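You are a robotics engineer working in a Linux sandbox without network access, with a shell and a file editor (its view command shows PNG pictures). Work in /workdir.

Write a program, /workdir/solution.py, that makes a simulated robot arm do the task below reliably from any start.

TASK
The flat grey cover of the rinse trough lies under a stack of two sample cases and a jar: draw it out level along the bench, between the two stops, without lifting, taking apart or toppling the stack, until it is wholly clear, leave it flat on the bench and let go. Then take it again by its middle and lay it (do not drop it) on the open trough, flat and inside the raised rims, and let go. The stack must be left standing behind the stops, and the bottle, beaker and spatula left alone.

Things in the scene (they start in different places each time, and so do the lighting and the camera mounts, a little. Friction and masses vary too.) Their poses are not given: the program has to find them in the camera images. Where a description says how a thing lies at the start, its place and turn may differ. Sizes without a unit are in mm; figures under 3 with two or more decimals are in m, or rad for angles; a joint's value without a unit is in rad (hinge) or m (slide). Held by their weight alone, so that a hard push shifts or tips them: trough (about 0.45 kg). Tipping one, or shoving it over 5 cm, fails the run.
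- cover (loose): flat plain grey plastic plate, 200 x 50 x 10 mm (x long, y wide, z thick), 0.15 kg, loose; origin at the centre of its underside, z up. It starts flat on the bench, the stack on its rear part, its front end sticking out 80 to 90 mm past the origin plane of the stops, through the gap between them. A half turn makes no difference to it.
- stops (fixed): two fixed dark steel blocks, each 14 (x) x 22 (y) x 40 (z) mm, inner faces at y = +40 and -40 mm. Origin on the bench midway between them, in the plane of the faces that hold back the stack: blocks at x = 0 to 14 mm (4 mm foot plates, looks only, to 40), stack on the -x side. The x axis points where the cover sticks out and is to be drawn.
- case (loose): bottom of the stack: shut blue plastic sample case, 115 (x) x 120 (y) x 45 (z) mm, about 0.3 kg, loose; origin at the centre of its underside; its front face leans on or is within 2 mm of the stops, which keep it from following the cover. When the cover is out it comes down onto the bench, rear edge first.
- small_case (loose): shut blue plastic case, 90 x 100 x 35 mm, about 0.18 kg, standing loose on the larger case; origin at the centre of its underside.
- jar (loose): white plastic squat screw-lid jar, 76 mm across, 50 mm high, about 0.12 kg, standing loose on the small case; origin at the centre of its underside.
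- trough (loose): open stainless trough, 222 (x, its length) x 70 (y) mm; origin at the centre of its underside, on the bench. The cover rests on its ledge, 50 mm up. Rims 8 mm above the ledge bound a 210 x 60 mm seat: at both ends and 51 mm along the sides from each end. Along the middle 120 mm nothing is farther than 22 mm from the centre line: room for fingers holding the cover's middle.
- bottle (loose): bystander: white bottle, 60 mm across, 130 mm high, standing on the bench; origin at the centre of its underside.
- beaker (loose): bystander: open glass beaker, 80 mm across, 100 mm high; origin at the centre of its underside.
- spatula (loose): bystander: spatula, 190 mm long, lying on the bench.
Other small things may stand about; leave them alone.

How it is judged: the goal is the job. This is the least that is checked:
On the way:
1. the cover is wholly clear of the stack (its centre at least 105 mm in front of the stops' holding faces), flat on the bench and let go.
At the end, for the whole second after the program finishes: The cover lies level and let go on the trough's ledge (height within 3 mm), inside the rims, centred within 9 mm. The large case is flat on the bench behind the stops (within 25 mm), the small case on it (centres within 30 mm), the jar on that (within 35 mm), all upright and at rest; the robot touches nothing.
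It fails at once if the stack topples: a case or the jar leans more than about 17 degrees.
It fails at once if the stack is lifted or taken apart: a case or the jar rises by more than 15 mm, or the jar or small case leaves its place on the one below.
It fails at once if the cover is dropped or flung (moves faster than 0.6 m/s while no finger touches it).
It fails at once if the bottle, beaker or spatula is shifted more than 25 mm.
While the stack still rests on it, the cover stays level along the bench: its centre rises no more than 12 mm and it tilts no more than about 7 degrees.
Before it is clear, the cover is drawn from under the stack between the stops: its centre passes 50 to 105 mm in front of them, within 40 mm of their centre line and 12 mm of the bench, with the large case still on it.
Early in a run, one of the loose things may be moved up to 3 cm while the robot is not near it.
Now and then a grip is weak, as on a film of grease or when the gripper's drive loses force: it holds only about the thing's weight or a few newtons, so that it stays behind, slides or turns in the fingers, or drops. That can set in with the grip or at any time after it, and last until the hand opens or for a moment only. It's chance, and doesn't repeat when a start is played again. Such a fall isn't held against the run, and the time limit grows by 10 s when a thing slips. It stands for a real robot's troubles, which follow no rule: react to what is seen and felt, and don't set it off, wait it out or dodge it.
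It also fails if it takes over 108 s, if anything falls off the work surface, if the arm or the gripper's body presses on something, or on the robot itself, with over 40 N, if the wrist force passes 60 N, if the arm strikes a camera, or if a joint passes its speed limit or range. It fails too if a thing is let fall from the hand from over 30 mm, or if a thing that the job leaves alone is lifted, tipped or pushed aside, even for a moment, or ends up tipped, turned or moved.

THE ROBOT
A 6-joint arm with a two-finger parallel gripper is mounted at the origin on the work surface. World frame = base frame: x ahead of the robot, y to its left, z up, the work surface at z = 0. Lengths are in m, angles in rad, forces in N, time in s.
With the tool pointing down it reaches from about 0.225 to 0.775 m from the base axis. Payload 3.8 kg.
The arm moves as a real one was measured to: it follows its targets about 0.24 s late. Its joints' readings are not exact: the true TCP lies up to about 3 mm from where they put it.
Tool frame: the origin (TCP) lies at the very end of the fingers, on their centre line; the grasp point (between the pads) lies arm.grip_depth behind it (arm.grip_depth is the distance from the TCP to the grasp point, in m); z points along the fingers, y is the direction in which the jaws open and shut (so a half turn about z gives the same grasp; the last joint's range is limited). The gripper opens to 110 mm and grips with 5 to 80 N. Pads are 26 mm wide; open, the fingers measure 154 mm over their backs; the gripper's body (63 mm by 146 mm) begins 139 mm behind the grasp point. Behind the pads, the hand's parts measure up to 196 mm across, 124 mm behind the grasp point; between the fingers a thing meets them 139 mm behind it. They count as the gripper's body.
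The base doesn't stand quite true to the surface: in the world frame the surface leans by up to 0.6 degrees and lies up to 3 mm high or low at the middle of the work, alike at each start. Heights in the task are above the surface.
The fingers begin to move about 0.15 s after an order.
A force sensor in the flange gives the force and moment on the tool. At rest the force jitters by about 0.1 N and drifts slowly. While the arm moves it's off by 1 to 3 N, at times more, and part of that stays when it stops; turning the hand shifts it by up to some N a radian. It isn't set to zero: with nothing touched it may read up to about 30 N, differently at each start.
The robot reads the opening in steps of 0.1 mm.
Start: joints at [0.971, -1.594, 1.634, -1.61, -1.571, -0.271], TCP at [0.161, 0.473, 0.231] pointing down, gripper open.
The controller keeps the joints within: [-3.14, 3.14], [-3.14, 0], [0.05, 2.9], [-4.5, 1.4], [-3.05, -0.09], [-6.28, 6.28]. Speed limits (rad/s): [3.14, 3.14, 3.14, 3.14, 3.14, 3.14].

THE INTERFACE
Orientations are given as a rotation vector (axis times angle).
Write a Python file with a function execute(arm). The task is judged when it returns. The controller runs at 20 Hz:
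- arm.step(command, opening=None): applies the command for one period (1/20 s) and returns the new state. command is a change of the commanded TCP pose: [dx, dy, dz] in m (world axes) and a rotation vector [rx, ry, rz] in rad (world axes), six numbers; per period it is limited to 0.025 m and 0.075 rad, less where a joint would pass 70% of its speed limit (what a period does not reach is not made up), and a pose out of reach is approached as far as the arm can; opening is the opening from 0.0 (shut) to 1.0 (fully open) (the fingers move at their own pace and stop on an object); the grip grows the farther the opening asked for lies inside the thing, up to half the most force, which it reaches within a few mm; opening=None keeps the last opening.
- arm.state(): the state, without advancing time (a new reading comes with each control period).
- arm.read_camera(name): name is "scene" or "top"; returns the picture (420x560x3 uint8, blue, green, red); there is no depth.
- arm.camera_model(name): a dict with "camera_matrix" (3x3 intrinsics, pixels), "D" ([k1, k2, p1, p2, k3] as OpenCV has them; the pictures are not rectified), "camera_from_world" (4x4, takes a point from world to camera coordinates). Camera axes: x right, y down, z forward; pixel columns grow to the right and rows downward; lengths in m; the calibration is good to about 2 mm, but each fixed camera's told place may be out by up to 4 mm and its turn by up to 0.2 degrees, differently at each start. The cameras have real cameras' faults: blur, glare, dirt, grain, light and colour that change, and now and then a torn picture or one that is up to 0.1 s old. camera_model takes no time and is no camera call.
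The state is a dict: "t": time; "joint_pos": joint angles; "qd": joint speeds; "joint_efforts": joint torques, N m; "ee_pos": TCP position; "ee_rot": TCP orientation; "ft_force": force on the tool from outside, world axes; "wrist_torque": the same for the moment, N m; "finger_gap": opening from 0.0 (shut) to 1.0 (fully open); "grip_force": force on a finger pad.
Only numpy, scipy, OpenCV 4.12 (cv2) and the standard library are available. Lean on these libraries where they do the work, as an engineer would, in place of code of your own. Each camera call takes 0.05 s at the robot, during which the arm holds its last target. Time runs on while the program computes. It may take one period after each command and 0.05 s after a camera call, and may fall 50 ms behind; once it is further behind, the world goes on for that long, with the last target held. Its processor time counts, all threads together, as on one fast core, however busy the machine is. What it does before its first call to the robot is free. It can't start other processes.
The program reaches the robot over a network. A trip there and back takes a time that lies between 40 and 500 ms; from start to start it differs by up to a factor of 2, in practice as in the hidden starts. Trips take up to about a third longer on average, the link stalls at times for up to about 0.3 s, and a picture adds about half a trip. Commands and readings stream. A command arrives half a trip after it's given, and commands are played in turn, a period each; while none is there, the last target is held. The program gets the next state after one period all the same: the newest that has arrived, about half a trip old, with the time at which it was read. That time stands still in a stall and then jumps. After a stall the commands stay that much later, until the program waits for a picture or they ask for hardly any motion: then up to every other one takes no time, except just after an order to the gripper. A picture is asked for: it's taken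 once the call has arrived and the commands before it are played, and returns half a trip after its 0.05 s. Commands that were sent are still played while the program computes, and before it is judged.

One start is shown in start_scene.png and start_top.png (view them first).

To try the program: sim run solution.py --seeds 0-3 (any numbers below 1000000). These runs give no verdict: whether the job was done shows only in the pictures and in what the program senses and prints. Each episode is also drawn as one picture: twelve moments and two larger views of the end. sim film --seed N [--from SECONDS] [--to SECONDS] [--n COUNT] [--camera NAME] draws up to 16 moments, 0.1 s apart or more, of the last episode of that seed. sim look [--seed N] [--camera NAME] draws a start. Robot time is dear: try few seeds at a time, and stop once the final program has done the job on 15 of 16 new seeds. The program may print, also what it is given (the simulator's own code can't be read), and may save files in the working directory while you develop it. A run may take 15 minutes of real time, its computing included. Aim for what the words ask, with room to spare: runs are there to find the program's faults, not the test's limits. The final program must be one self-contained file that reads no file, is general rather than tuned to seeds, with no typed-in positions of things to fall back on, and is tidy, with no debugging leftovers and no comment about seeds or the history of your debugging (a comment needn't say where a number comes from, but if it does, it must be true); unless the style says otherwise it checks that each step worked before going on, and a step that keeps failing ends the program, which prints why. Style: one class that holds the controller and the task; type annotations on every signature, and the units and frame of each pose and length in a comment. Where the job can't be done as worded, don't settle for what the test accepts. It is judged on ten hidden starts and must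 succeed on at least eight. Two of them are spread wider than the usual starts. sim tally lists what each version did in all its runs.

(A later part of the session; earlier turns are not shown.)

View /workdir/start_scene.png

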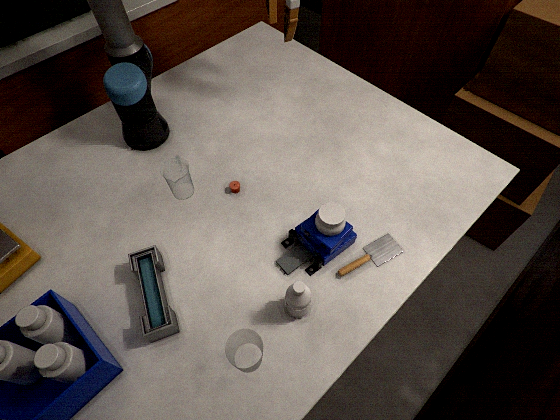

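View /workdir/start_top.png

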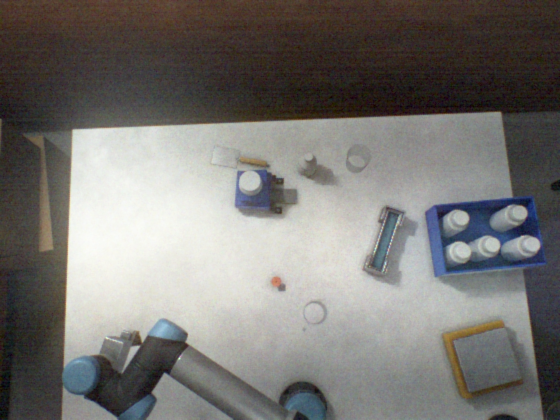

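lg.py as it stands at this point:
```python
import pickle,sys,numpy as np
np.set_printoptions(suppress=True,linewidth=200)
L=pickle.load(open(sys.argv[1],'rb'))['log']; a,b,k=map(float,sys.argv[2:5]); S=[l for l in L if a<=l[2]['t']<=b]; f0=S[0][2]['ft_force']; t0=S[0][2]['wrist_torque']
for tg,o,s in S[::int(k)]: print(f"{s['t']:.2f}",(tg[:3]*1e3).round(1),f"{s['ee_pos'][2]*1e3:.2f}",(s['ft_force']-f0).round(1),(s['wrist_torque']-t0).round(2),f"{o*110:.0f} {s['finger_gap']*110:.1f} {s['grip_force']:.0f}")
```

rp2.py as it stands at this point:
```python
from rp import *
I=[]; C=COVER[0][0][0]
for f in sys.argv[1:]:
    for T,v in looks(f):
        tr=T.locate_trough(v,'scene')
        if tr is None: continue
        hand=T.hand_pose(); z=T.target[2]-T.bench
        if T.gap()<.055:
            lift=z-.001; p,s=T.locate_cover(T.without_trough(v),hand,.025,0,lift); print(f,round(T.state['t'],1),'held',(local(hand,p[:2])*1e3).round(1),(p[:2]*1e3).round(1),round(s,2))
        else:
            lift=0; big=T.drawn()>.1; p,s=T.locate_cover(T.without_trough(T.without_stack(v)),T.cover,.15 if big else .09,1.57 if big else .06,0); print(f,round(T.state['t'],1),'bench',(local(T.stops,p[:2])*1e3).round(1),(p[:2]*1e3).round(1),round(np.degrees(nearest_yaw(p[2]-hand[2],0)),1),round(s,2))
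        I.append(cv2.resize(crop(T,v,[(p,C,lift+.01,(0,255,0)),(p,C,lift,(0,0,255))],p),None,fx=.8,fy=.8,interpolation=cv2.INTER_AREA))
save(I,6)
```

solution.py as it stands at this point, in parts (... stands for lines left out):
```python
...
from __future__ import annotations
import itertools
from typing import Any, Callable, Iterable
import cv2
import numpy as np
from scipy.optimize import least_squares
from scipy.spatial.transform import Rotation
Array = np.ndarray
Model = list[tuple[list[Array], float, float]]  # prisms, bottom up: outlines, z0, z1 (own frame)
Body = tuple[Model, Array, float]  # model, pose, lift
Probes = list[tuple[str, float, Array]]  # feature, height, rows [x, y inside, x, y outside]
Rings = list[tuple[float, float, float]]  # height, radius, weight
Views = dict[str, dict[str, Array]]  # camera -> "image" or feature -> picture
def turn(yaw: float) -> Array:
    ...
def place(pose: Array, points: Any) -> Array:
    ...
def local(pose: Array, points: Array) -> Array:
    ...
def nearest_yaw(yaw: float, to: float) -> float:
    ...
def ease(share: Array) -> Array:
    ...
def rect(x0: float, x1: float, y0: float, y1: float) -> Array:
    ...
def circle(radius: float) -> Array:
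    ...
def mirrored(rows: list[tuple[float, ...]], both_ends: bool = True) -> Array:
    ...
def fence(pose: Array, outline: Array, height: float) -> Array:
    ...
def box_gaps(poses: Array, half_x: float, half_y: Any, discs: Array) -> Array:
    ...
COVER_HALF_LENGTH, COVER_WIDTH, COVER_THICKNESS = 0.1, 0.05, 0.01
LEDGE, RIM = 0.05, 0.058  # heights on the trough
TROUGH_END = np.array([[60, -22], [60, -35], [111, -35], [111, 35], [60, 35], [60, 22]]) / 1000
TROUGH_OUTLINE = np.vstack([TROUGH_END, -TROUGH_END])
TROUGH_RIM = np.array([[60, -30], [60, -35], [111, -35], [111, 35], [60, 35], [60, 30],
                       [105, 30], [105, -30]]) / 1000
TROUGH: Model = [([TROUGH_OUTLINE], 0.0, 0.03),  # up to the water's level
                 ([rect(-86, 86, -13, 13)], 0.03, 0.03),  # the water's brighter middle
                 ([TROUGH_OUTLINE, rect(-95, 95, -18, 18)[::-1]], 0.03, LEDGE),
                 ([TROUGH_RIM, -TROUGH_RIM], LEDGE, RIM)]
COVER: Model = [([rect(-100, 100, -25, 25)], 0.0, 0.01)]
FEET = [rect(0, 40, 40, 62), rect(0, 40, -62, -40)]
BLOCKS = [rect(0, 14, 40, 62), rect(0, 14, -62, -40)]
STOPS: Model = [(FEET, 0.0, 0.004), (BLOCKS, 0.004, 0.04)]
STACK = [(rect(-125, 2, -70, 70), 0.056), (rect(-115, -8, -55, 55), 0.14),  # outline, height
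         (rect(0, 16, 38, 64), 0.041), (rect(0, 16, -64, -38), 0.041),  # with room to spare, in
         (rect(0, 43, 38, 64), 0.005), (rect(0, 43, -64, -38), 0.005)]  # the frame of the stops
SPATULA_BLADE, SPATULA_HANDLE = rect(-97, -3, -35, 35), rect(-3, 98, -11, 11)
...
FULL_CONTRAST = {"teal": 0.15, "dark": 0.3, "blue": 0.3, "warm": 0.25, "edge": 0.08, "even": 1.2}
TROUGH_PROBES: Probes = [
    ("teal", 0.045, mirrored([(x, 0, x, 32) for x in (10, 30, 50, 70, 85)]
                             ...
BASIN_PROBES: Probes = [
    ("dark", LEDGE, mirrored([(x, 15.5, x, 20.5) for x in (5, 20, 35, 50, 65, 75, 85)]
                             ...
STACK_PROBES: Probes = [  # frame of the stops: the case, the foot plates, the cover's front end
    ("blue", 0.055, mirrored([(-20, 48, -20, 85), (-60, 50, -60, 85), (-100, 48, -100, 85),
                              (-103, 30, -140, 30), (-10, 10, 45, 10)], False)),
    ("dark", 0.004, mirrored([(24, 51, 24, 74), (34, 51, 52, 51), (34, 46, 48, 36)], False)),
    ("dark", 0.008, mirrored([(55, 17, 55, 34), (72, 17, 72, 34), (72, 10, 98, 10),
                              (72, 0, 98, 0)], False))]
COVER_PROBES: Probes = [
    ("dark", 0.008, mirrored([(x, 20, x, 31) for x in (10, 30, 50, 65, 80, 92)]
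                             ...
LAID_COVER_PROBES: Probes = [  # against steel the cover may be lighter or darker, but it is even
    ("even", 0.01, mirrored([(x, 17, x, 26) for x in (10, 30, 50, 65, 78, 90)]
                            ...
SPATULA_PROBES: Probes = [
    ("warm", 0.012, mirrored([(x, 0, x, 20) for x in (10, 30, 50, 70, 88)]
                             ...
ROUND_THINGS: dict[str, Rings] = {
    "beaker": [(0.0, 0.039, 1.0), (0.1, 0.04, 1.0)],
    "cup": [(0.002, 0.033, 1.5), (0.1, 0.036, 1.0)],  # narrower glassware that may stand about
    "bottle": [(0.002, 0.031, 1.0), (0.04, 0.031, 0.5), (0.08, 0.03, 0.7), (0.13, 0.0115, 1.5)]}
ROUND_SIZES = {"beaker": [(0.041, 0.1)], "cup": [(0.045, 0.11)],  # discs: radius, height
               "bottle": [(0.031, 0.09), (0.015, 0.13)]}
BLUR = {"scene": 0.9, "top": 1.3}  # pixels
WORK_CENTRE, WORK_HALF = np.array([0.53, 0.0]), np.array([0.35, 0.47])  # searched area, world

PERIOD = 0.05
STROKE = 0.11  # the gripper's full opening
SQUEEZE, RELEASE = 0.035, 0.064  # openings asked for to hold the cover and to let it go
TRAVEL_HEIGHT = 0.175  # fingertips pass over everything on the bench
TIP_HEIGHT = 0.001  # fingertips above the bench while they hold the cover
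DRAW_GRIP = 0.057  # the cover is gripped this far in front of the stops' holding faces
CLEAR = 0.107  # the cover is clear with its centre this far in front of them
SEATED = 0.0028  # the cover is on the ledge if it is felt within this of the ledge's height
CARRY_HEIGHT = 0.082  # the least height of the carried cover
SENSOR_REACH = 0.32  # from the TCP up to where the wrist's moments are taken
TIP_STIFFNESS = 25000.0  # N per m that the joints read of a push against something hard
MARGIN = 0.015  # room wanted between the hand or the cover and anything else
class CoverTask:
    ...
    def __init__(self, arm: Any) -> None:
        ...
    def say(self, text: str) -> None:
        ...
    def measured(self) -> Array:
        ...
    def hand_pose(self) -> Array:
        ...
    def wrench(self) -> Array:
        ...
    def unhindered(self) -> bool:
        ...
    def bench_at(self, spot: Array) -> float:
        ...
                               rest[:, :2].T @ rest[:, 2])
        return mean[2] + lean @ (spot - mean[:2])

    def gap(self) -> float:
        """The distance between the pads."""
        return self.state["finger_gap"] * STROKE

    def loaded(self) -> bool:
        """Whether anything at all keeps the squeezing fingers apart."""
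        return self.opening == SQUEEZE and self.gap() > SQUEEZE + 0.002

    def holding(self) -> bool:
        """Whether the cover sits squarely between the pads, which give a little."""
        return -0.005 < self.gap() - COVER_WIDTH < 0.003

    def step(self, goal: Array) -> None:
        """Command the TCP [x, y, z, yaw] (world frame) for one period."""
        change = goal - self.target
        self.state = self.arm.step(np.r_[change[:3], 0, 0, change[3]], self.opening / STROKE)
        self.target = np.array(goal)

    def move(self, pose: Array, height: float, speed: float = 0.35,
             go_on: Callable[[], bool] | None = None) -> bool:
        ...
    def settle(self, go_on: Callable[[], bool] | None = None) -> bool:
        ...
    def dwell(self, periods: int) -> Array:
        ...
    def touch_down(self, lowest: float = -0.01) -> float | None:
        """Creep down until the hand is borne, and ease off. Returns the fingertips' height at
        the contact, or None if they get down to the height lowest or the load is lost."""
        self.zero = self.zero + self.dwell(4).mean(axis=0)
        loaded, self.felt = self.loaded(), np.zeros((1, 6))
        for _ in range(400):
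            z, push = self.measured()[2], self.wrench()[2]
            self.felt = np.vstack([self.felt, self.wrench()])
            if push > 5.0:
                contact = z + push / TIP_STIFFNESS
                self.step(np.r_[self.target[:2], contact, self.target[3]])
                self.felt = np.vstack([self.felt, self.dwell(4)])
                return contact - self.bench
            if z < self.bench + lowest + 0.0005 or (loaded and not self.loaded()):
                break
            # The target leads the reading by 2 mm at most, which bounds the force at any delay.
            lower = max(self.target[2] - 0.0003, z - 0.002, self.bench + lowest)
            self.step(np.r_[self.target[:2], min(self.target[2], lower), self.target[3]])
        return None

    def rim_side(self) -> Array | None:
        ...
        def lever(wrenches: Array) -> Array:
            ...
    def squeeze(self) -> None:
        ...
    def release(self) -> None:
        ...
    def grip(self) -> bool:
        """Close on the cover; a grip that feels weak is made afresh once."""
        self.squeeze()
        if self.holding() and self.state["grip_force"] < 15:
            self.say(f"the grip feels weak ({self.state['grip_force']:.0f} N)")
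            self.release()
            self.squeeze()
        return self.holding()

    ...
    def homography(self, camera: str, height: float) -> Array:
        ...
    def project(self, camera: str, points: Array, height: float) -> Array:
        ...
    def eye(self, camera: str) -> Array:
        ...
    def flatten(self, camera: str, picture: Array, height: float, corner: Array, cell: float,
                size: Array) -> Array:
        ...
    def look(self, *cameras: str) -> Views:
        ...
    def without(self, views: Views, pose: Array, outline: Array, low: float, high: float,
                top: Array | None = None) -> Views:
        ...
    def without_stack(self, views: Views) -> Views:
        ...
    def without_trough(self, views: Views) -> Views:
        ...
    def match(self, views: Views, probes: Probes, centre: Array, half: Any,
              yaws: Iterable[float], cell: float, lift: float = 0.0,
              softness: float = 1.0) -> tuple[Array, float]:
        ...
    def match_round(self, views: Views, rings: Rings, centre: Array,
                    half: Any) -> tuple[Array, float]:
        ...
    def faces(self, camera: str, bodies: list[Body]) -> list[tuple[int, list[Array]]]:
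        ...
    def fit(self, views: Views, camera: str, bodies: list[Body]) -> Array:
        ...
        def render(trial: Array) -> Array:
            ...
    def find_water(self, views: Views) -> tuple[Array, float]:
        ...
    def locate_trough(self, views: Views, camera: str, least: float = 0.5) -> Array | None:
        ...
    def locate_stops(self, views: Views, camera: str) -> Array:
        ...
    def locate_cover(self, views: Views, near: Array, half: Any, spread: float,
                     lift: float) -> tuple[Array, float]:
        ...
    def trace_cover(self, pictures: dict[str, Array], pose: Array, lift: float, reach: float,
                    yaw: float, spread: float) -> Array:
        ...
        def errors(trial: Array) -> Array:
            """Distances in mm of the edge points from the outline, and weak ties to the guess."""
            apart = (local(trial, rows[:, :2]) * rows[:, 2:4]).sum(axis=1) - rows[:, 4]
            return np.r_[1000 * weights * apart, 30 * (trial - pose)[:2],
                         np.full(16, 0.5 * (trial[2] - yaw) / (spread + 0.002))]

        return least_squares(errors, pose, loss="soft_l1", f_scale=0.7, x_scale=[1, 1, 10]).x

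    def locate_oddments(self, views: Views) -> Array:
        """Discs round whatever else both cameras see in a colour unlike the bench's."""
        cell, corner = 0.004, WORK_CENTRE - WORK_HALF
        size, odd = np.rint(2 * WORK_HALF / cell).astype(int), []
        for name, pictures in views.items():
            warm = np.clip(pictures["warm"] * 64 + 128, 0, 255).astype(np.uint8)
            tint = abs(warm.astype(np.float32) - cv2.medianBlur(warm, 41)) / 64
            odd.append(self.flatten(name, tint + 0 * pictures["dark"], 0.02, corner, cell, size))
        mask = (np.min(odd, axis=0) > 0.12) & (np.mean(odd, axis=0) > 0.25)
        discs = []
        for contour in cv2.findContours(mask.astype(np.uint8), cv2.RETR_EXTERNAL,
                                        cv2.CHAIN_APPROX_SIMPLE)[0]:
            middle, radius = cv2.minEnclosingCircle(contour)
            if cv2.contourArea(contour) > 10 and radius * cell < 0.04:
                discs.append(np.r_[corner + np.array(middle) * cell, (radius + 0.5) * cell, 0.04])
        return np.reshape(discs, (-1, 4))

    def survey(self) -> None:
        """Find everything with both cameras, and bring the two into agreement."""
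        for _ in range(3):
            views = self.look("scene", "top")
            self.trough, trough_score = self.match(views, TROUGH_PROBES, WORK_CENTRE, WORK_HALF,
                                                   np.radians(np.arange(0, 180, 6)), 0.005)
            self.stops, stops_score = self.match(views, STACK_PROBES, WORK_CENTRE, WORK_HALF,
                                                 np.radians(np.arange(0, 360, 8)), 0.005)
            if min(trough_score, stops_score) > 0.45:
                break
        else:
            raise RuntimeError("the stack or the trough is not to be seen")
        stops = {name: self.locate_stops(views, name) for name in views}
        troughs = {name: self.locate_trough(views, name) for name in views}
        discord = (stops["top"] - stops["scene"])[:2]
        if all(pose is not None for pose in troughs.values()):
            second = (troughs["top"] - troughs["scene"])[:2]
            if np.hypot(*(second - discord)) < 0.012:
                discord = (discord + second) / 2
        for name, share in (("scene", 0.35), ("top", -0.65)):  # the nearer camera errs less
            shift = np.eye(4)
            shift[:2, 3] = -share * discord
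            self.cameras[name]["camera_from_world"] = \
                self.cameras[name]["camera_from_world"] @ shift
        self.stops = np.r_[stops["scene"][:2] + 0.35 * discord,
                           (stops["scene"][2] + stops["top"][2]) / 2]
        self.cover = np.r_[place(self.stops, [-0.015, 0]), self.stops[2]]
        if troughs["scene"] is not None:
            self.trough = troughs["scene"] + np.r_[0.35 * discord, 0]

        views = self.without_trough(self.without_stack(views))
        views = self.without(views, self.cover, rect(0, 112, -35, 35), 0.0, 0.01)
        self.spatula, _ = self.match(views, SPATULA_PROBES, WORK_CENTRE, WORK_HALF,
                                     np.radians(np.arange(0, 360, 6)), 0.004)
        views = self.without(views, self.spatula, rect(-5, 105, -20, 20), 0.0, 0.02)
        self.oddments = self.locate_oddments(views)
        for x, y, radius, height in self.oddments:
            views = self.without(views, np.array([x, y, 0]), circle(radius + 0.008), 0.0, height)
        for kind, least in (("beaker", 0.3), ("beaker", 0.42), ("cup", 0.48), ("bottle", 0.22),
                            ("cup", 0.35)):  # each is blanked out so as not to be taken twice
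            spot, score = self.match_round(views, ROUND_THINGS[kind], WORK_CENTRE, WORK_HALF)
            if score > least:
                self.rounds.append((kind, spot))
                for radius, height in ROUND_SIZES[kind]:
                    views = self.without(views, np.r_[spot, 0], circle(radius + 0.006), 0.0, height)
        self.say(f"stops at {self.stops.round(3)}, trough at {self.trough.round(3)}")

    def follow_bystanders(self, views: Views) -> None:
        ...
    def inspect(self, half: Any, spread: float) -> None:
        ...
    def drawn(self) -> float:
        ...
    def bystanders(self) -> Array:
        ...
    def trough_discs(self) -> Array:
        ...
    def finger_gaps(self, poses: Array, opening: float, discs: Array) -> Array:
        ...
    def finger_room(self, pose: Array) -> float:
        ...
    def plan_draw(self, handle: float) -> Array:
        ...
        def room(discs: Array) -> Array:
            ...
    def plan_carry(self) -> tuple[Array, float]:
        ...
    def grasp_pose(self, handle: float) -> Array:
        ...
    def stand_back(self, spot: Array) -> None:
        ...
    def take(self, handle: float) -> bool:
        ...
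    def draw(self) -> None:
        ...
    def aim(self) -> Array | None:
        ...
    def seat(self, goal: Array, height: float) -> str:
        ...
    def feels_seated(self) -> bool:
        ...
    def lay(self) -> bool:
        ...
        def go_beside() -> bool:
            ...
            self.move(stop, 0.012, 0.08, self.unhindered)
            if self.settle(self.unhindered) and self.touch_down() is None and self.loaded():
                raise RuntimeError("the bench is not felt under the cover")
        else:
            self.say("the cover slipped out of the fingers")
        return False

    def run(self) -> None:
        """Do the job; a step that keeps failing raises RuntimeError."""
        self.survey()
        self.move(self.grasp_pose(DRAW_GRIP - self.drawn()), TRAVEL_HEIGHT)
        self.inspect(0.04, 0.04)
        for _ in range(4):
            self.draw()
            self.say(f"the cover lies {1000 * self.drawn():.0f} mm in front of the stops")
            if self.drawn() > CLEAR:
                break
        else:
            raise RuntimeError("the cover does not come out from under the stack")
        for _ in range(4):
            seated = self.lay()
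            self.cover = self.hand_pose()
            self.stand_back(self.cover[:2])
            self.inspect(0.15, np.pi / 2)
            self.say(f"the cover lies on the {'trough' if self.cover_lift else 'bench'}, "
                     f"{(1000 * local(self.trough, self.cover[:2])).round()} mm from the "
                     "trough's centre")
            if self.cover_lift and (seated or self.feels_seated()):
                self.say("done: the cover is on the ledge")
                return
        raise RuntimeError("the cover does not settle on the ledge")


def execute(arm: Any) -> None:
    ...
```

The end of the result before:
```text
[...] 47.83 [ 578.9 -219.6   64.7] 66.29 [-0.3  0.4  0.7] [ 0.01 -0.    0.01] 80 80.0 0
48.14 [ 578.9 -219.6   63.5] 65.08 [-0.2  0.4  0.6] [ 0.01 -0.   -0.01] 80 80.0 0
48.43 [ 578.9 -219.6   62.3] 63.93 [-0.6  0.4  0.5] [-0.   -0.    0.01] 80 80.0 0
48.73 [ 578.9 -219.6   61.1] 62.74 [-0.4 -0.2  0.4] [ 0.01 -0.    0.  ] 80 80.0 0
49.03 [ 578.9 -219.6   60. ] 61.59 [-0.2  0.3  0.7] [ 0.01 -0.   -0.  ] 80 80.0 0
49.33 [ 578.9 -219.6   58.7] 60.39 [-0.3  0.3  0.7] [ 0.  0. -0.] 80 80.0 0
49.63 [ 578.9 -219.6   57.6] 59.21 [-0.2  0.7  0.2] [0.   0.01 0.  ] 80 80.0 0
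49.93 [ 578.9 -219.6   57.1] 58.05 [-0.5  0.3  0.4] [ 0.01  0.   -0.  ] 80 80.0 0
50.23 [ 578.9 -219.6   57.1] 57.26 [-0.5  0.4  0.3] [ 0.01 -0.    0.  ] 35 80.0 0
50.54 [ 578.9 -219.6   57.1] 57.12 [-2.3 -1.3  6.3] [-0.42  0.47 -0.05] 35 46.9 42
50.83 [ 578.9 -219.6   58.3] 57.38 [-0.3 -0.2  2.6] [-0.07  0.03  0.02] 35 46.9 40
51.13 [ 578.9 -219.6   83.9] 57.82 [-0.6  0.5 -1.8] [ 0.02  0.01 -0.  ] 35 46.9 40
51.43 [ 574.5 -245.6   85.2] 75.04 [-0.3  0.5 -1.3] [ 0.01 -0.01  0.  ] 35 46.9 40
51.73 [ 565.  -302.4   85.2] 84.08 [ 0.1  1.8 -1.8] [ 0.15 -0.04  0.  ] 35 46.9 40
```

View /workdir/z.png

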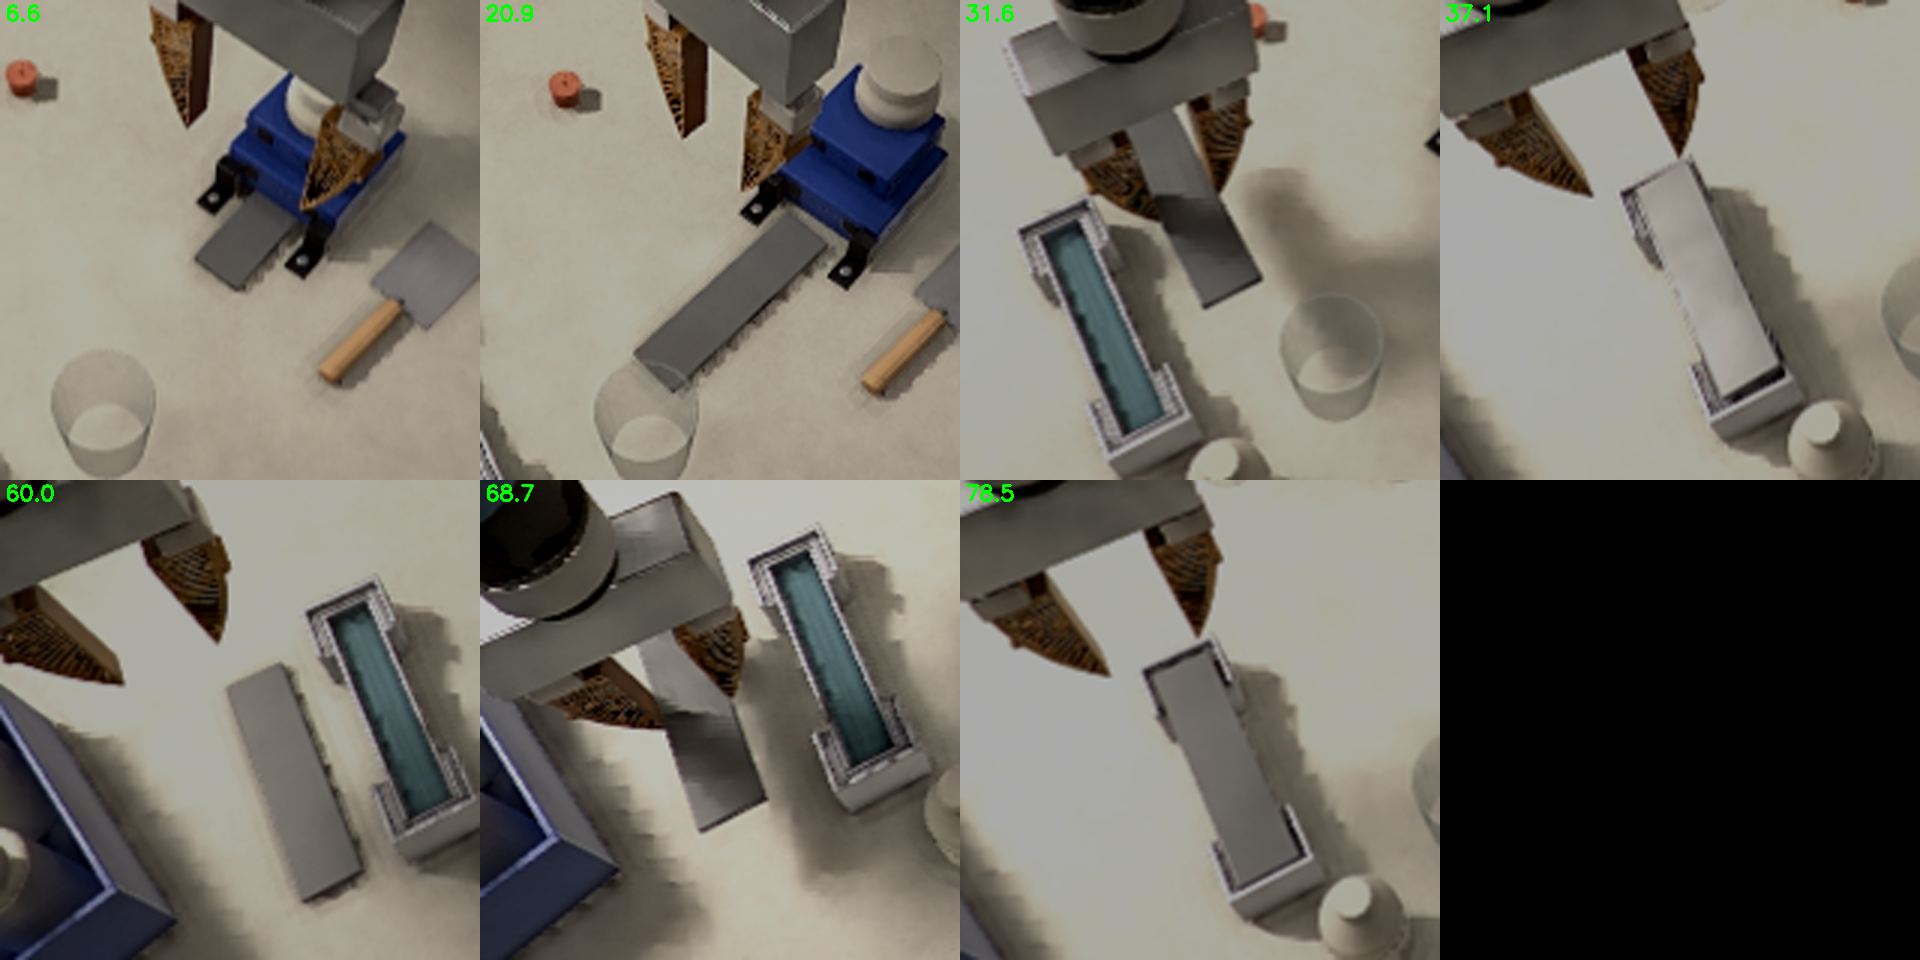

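```bash
cd /workdir; python3 lg.py logs/1799224489.47.pkl 11.8 15 2; python3 lg.py logs/1799224489.47.pkl 50 56 6; python3 rp2.py logs/1799224489.47.pkl
```

View /workdir/z.png

```text
11.80 [456.4 220.3  -0.3] -0.83 [0. 0. 0.] [0. 0. 0.] 80 80.0 5
11.89 [456.4 220.3  -0.3] -1.03 [-1.9 -0.2  3. ] [-0.12  0.45  0.  ] 80 80.0 7
12.00 [456.4 220.3  -0.3] -1.21 [-3.5 -0.7  6.7] [-0.24  0.92 -0.01] 80 80.0 8
12.10 [456.4 220.3   0.7] -0.88 [-1.6 -0.2 -0. ] [-0.1   0.29 -0.  ] 35 80.0 5
12.19 [456.4 220.3   0.7] -0.58 [ 0.5  0.1 -4.6] [ 0.06 -0.33  0.01] 35 80.0 3
12.29 [456.4 220.3   0.7] -0.35 [ 1.4 -0.1 -6.9] [ 0.15 -0.66  0.01] 35 80.0 1
12.39 [456.4 220.3   0.7] 0.01 [ 2.2  0.3 -9.3] [ 0.23 -0.84  0.02] 35 80.0 0
12.50 [456.4 220.3   0.7] 0.34 [ 2.7  0.6 -9.7] [ 0.24 -0.91  0.03] 35 63.1 0
12.59 [456.4 220.3   0.7] 0.44 [  3.    0.6 -11.1] [ 0.3  -0.96  0.05] 35 47.2 40
12.68 [456.4 220.3   0.7] 0.46 [  3.3   0.8 -12.2] [ 0.33 -1.02  0.02] 35 47.2 40
12.80 [456.4 220.3   0.7] 0.53 [  2.2   0.4 -10.3] [ 0.25 -0.77  0.04] 35 48.9 5
12.88 [456.4 220.3   0.7] 0.58 [  2.2   0.3 -10. ] [ 0.26 -0.76  0.03] 64 49.2 3
12.98 [456.4 220.3   0.7] 0.60 [  2.4   0.4 -10.4] [ 0.24 -0.76  0.04] 64 49.2 3
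13.09 [456.4 220.3   0.7] 0.59 [  2.4   0.5 -10.1] [ 0.25 -0.76  0.03] 64 49.2 3
13.20 [456.4 220.3   0.7] 0.61 [  2.9   0.5 -10.3] [ 0.24 -0.92  0.02] 64 52.2 0
13.29 [456.4 220.3   0.7] 0.66 [  3.    0.6 -10. ] [ 0.25 -0.92  0.01] 64 62.2 0
13.40 [456.4 220.3   0.7] 0.66 [  3.1   0.4 -10.2] [ 0.23 -0.93  0.02] 35 63.8 0
13.50 [456.4 220.3   0.7] 0.66 [ 2.8  0.3 -9.9] [ 0.24 -0.93  0.02] 35 63.9 0
13.59 [456.4 220.3   0.7] 0.66 [ 2.9  0.5 -9.9] [ 0.24 -0.92  0.02] 35 63.9 0
13.70 [456.4 220.3   0.7] 0.66 [  2.9   0.4 -10.2] [ 0.24 -0.93  0.02] 35 60.9 0
13.80 [456.4 220.3   0.7] 0.65 [ 2.7  0.2 -9.9] [ 0.24 -0.87  0.05] 35 45.0 40
13.89 [456.4 220.3   0.7] 0.66 [ 3.2  0.6 -9.8] [ 0.24 -0.88  0.06] 35 45.0 40
14.00 [456.4 220.3   0.7] 0.66 [  2.7   0.4 -10.2] [ 0.24 -0.89  0.05] 35 45.0 40
14.10 [456.4 220.1   1.1] 0.65 [ 2.4  0.1 -9.8] [ 0.24 -0.87  0.06] 35 45.0 40
14.20 [456.3 218.7   1.1] 0.65 [ 3.   0.6 -9.6] [ 0.24 -0.88  0.06] 35 45.0 40
14.29 [456.2 216.3   1.1] 0.69 [  3.1   0.6 -10.8] [ 0.28 -1.    0.04] 35 45.0 40
14.40 [456.  212.8   1.1] 0.76 [  3.2   1.7 -12.3] [ 0.65 -1.01 -0.  ] 64 44.9 40
14.49 [456.  212.8   1.1] 0.83 [  3.4   1.9 -11.8] [ 0.68 -1.    0.01] 64 44.9 40
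14.60 [456.  212.8   1.1] 0.89 [  2.7   4.2 -12.9] [ 1.27 -1.02 -0.  ] 64 44.9 40
14.69 [456.  212.8   1.1] 0.91 [  3.2   3.5 -12.5] [ 1.19 -1.02  0.01] 64 44.9 40
14.79 [456.  212.8   1.1] 0.98 [ 2.6  1.1 -9.9] [ 0.21 -0.92 -0.  ] 64 56.8 0
14.89 [456.  212.8   1.1] 1.05 [ 2.6  1.2 -9.8] [ 0.27 -0.92  0.  ] 64 63.1 0
14.99 [456.  212.8   5.5] 1.06 [ 2.8  1.4 -9.9] [ 0.26 -0.92 -0.01] 64 63.9 0
50.00 [ 571.6 -136.9    2.8] 4.62 [0. 0. 0.] [0. 0. 0.] 80 80.0 0
50.31 [ 571.6 -136.9    1.7] 3.24 [ 0.3 -0.2 -0.1] [0.01 0.   0.01] 80 80.0 0
50.59 [ 571.6 -136.9    0.7] 2.39 [-0.2  0.5  2.9] [0.07 0.19 0.  ] 80 80.0 2
50.90 [ 571.6 -136.9    2.2] 1.54 [-1.3  1.2  7.6] [0.24 0.58 0.  ] 80 80.0 4
51.21 [ 571.6 -136.9    3.2] 2.06 [-0.8  0.7  4.2] [ 0.16  0.41 -0.01] 35 80.0 2
51.50 [ 571.6 -136.9    3.2] 2.96 [-0.2  0.1  0.3] [-0.13  0.02  0.  ] 35 65.8 0
51.80 [ 571.6 -136.9    3.2] 3.09 [ 0.2  0.7 -1.6] [-0.03 -0.04  0.01] 35 45.3 40
52.10 [ 571.6 -136.9   19.5] 3.16 [ 0.1  0.4 -1.6] [ 0.   -0.03  0.  ] 35 45.2 40
52.40 [ 571.6 -136.9   53.1] 12.52 [-0.4  0.1 -2.5] [ 0.01 -0.02  0.01] 35 45.2 40
52.70 [ 571.6 -136.9   81. ] 40.70 [-0.1  0.5 -1.6] [ 0.02 -0.02  0.  ] 35 45.2 40
53.01 [ 575.  -145.6   85.5] 71.78 [ 0.3  0.8 -2.2] [ 0.03 -0.02 -0.  ] 35 45.2 40
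53.31 [ 586.9 -175.7   85.5] 83.97 [-0.4  0.8 -1.4] [ 0.13  0.05 -0.  ] 35 45.2 40
53.61 [ 587.3 -176.8   85.5] 85.37 [-0.4 -0.2 -1. ] [-0.11 -0.04 -0.  ] 35 45.2 40
53.91 [ 587.3 -176.8   85.5] 85.37 [-0.1 -0.5 -1.5] [-0.04 -0.02 -0.  ] 35 45.2 40
55.32 [ 587.3 -176.8   85.5] 85.39 [ 0.  -0.3 -1.7] [-0.   -0.01 -0.02] 35 43.1 40
55.62 [ 587.3 -176.8   76.7] 85.36 [-0.3 -0.5 -1.7] [-0.01 -0.01 -0.01] 35 43.1 40
55.92 [ 587.3 -176.8   56.4] 80.31 [ 0.2 -0.7 -0.5] [-0.04  0.01  0.01] 35 43.1 40
logs/1799224489.47.pkl 5.8 bench [-11.1  -2. ] [462.1 288.2] 0.1 0.45
logs/1799224489.47.pkl 17.8 bench [-6.2 -1.9] [461.8 283.3] 0.2 0.45
logs/1799224489.47.pkl 32.8 bench [135.2  24.7] [476.1 140.2] 0.0 0.96
logs/1799224489.47.pkl 45.6 bench [403.1 143.5] [ 571.6 -137. ] -9.2 1.0
logs/1799224489.47.pkl 54.4 held [-0.4 -2.6] [ 586.9 -179.5] 0.45
logs/1799224489.47.pkl 63.3 bench [443.9 163.3] [ 587.7 -179.3] -0.1 1.0
logs/1799224489.47.pkl 72.6 held [-2.4 -2.3] [ 584.5 -209.1] 0.45
```

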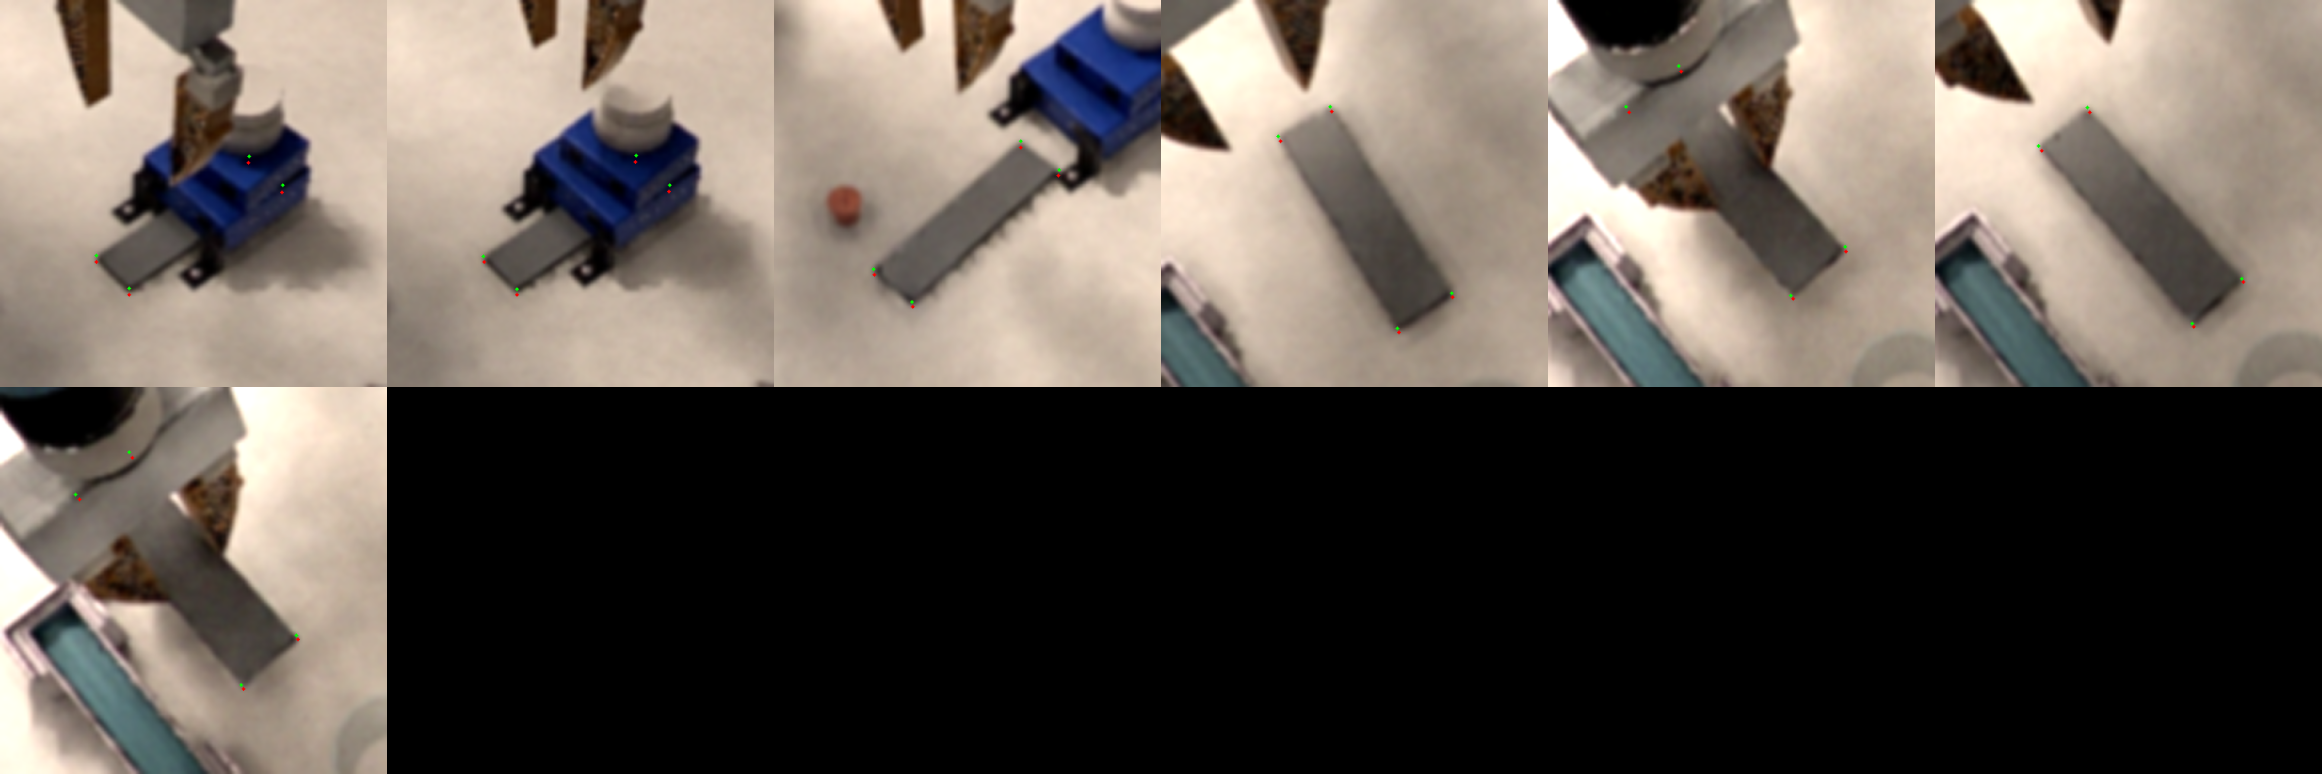

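```bash
cd /workdir; python3 - <<'E'
exec(open('ed.py').read())
between("    def loaded(self)","    def step(",'''    def holding(self) -> bool:
        """Whether the squeezing fingers have the cover between them; the pads give a little."""
        return (self.opening == SQUEEZE and self.gap() < COVER_WIDTH + 0.004
                and (self.gap() > SQUEEZE + 0.0015 or self.state["grip_force"] > 1.5))

''')
s=s.replace("self.loaded","self.holding")
rep("loaded, self.felt = self.holding()","held, self.felt = self.holding()"); rep("(loaded and not","(held and not")
rep("SQUEEZE, RELEASE = 0.035, 0.064","SQUEEZE, RELEASE = 0.045, 0.064")
rep('if self.holding() and self.state["grip_force"] < 15:','if self.holding() and self.state["grip_force"] < 10:')
rep("        if self.holding() and go_beside():","        self.dwell(4)\n        if self.holding() and go_beside():")
between("    def locate_oddments(","    def survey(",'''    def locate_oddments(self, views: Views) -> Array:
        """Discs round whatever else both cameras see in a colour unlike the bench's: a small
        thing is taken to be low, a large one to be tall."""
        cell, corner = 0.004, WORK_CENTRE - WORK_HALF - [0, 0.1]
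        size, odd = np.rint(2 * (WORK_CENTRE - corner) / cell).astype(int), []
        for name, pictures in views.items():
            warm = np.clip(pictures["warm"] * 64 + 128, 0, 255).astype(np.uint8)
            tint = abs(warm.astype(np.float32) - cv2.medianBlur(warm, 41)) / 64
            tint, blue = (self.flatten(name, picture + 0 * pictures["dark"], 0.02, corner, cell,
                                       size) for picture in (tint, pictures["blue"]))
            odd.append(np.maximum(tint, blue - np.nanmedian(blue) - 0.1))
        mask = (np.min(odd, axis=0) > 0.12) & (np.mean(odd, axis=0) > 0.25)
        discs = [np.zeros((0, 4))]
        for contour in cv2.findContours(mask.astype(np.uint8), cv2.RETR_EXTERNAL,
                                        cv2.CHAIN_APPROX_SIMPLE)[0]:
            middle, radius = cv2.minEnclosingCircle(contour)
            if cv2.contourArea(contour) > 250:
                outline = corner + cell * cv2.convexHull(contour)[:, 0]
                discs.append(fence(np.zeros(3), outline, 0.15) + [0, 0, 0.01, 0])
            elif cv2.contourArea(contour) > 10 and radius * cell < 0.04:
                discs.append(np.r_[corner + cell * np.array(middle), cell * (radius + 0.5), 0.04])
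        return np.vstack(discs)

''')
rep('''        for x, y, radius, height in self.oddments:
''','''        for x, y, radius, height in self.oddments[self.oddments[:, 3] < 0.1]:
''')
rep("BLUR = {","JAR_RINGS: Rings = [(0.13, 0.038, 1.0)]  # its lid, once the stack is down on the bench\nBLUR = {")
rep('''                self.say("done: the cover is on the ledge")
                return
''','''                return self.report()
''')
rep("    def run(self)",'''    def report(self) -> None:
        """Say that the cover is laid, and whether the jar still stands on the stack."""
        spot, score = self.match_round(self.look("scene"), JAR_RINGS,
                                       place(self.stops, [-0.058, 0]), 0.05)
        jar = f"at {(1000 * local(self.stops, spot)).round()} mm from the stops" \\
            if score > 0.3 else "not to be seen"
        self.say(f"done: the cover is on the ledge, and the stack's jar is {jar}")

    def run(self)''')
save()
E
OMP_NUM_THREADS=1 python3 off.py | cut -c1-140 | awk '{print $1,$2,$(NF-8),$(NF-7),$(NF-6),$(NF-5),$(NF-4),$(NF-3),$(NF-2)}' | paste - - ; grep -n "holding()" solution.py
```

View /workdir/z.png

```text
263:        held, self.felt = self.holding(), np.zeros((1, 6))
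272:            if z < self.bench + lowest + 0.0005 or (held and not self.holding()):
317:        if self.holding() and self.state["grip_force"] < 10:
321:        return self.holding()
849:                if not self.holding() or np.hypot(*self.wrench()[:2]) > 25:
850:                    self.say("the cover is stuck" if self.holding() else "the cover slipped")
872:        if score < 0.2 or np.any(abs(astray) > [0.016, 0.012]) or not self.holding():
894:                return "borne" if self.holding() else "failed"
898:                return "seated" if proud > -SEATED and self.holding() else "borne"
938:        if self.holding() and go_beside():
942:            if self.settle(self.unhindered) and self.touch_down() is None and self.holding():
multiprocessing.pool.RemoteTraceback: 
"""
Traceback (most recent call last):
  File "/workdir/off.py", line 13, in run
    t0=time.time(); T.survey(); t1=time.time(); b.truncate(0); b.seek(0); T.inspect(.04,.04); t2=time.time()
                                                                          ~~~~~~~~~^^^^^^^^^
  File "/workdir/solution.py", line 670, in inspect
    self.move(self.hand_pose(), TRAVEL_HEIGHT + 0.05 * attempt)
    ~~~~~~~~~^^^^^^^^^^^^^^^^^^^^^^^^^^^^^^^^^^^^^^^^^^^^^^^^^^
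  File "/workdir/solution.py", line 231, in move
    self.step(start + share * change)
    ~~~~~~~~~^^^^^^^^^^^^^^^^^^^^^^^^
  File "/workdir/solution.py", line 220, in step
    self.state = self.arm.step(np.r_[change[:3], 0, 0, change[3]], self.opening / STROKE)
                 ^^^^^^^^^^^^^
AttributeError: 'Fake' object has no attribute 'step'
"""

The above exception was the direct cause of the following exception:

Traceback (most recent call last):
  File "/workdir/off.py", line 26, in <module>
    with Pool(4) as p: R=p.map(run,fs)
                         ~~~~~^^^^^^^^
AttributeError: 'Fake' object has no attribute 'step'
```

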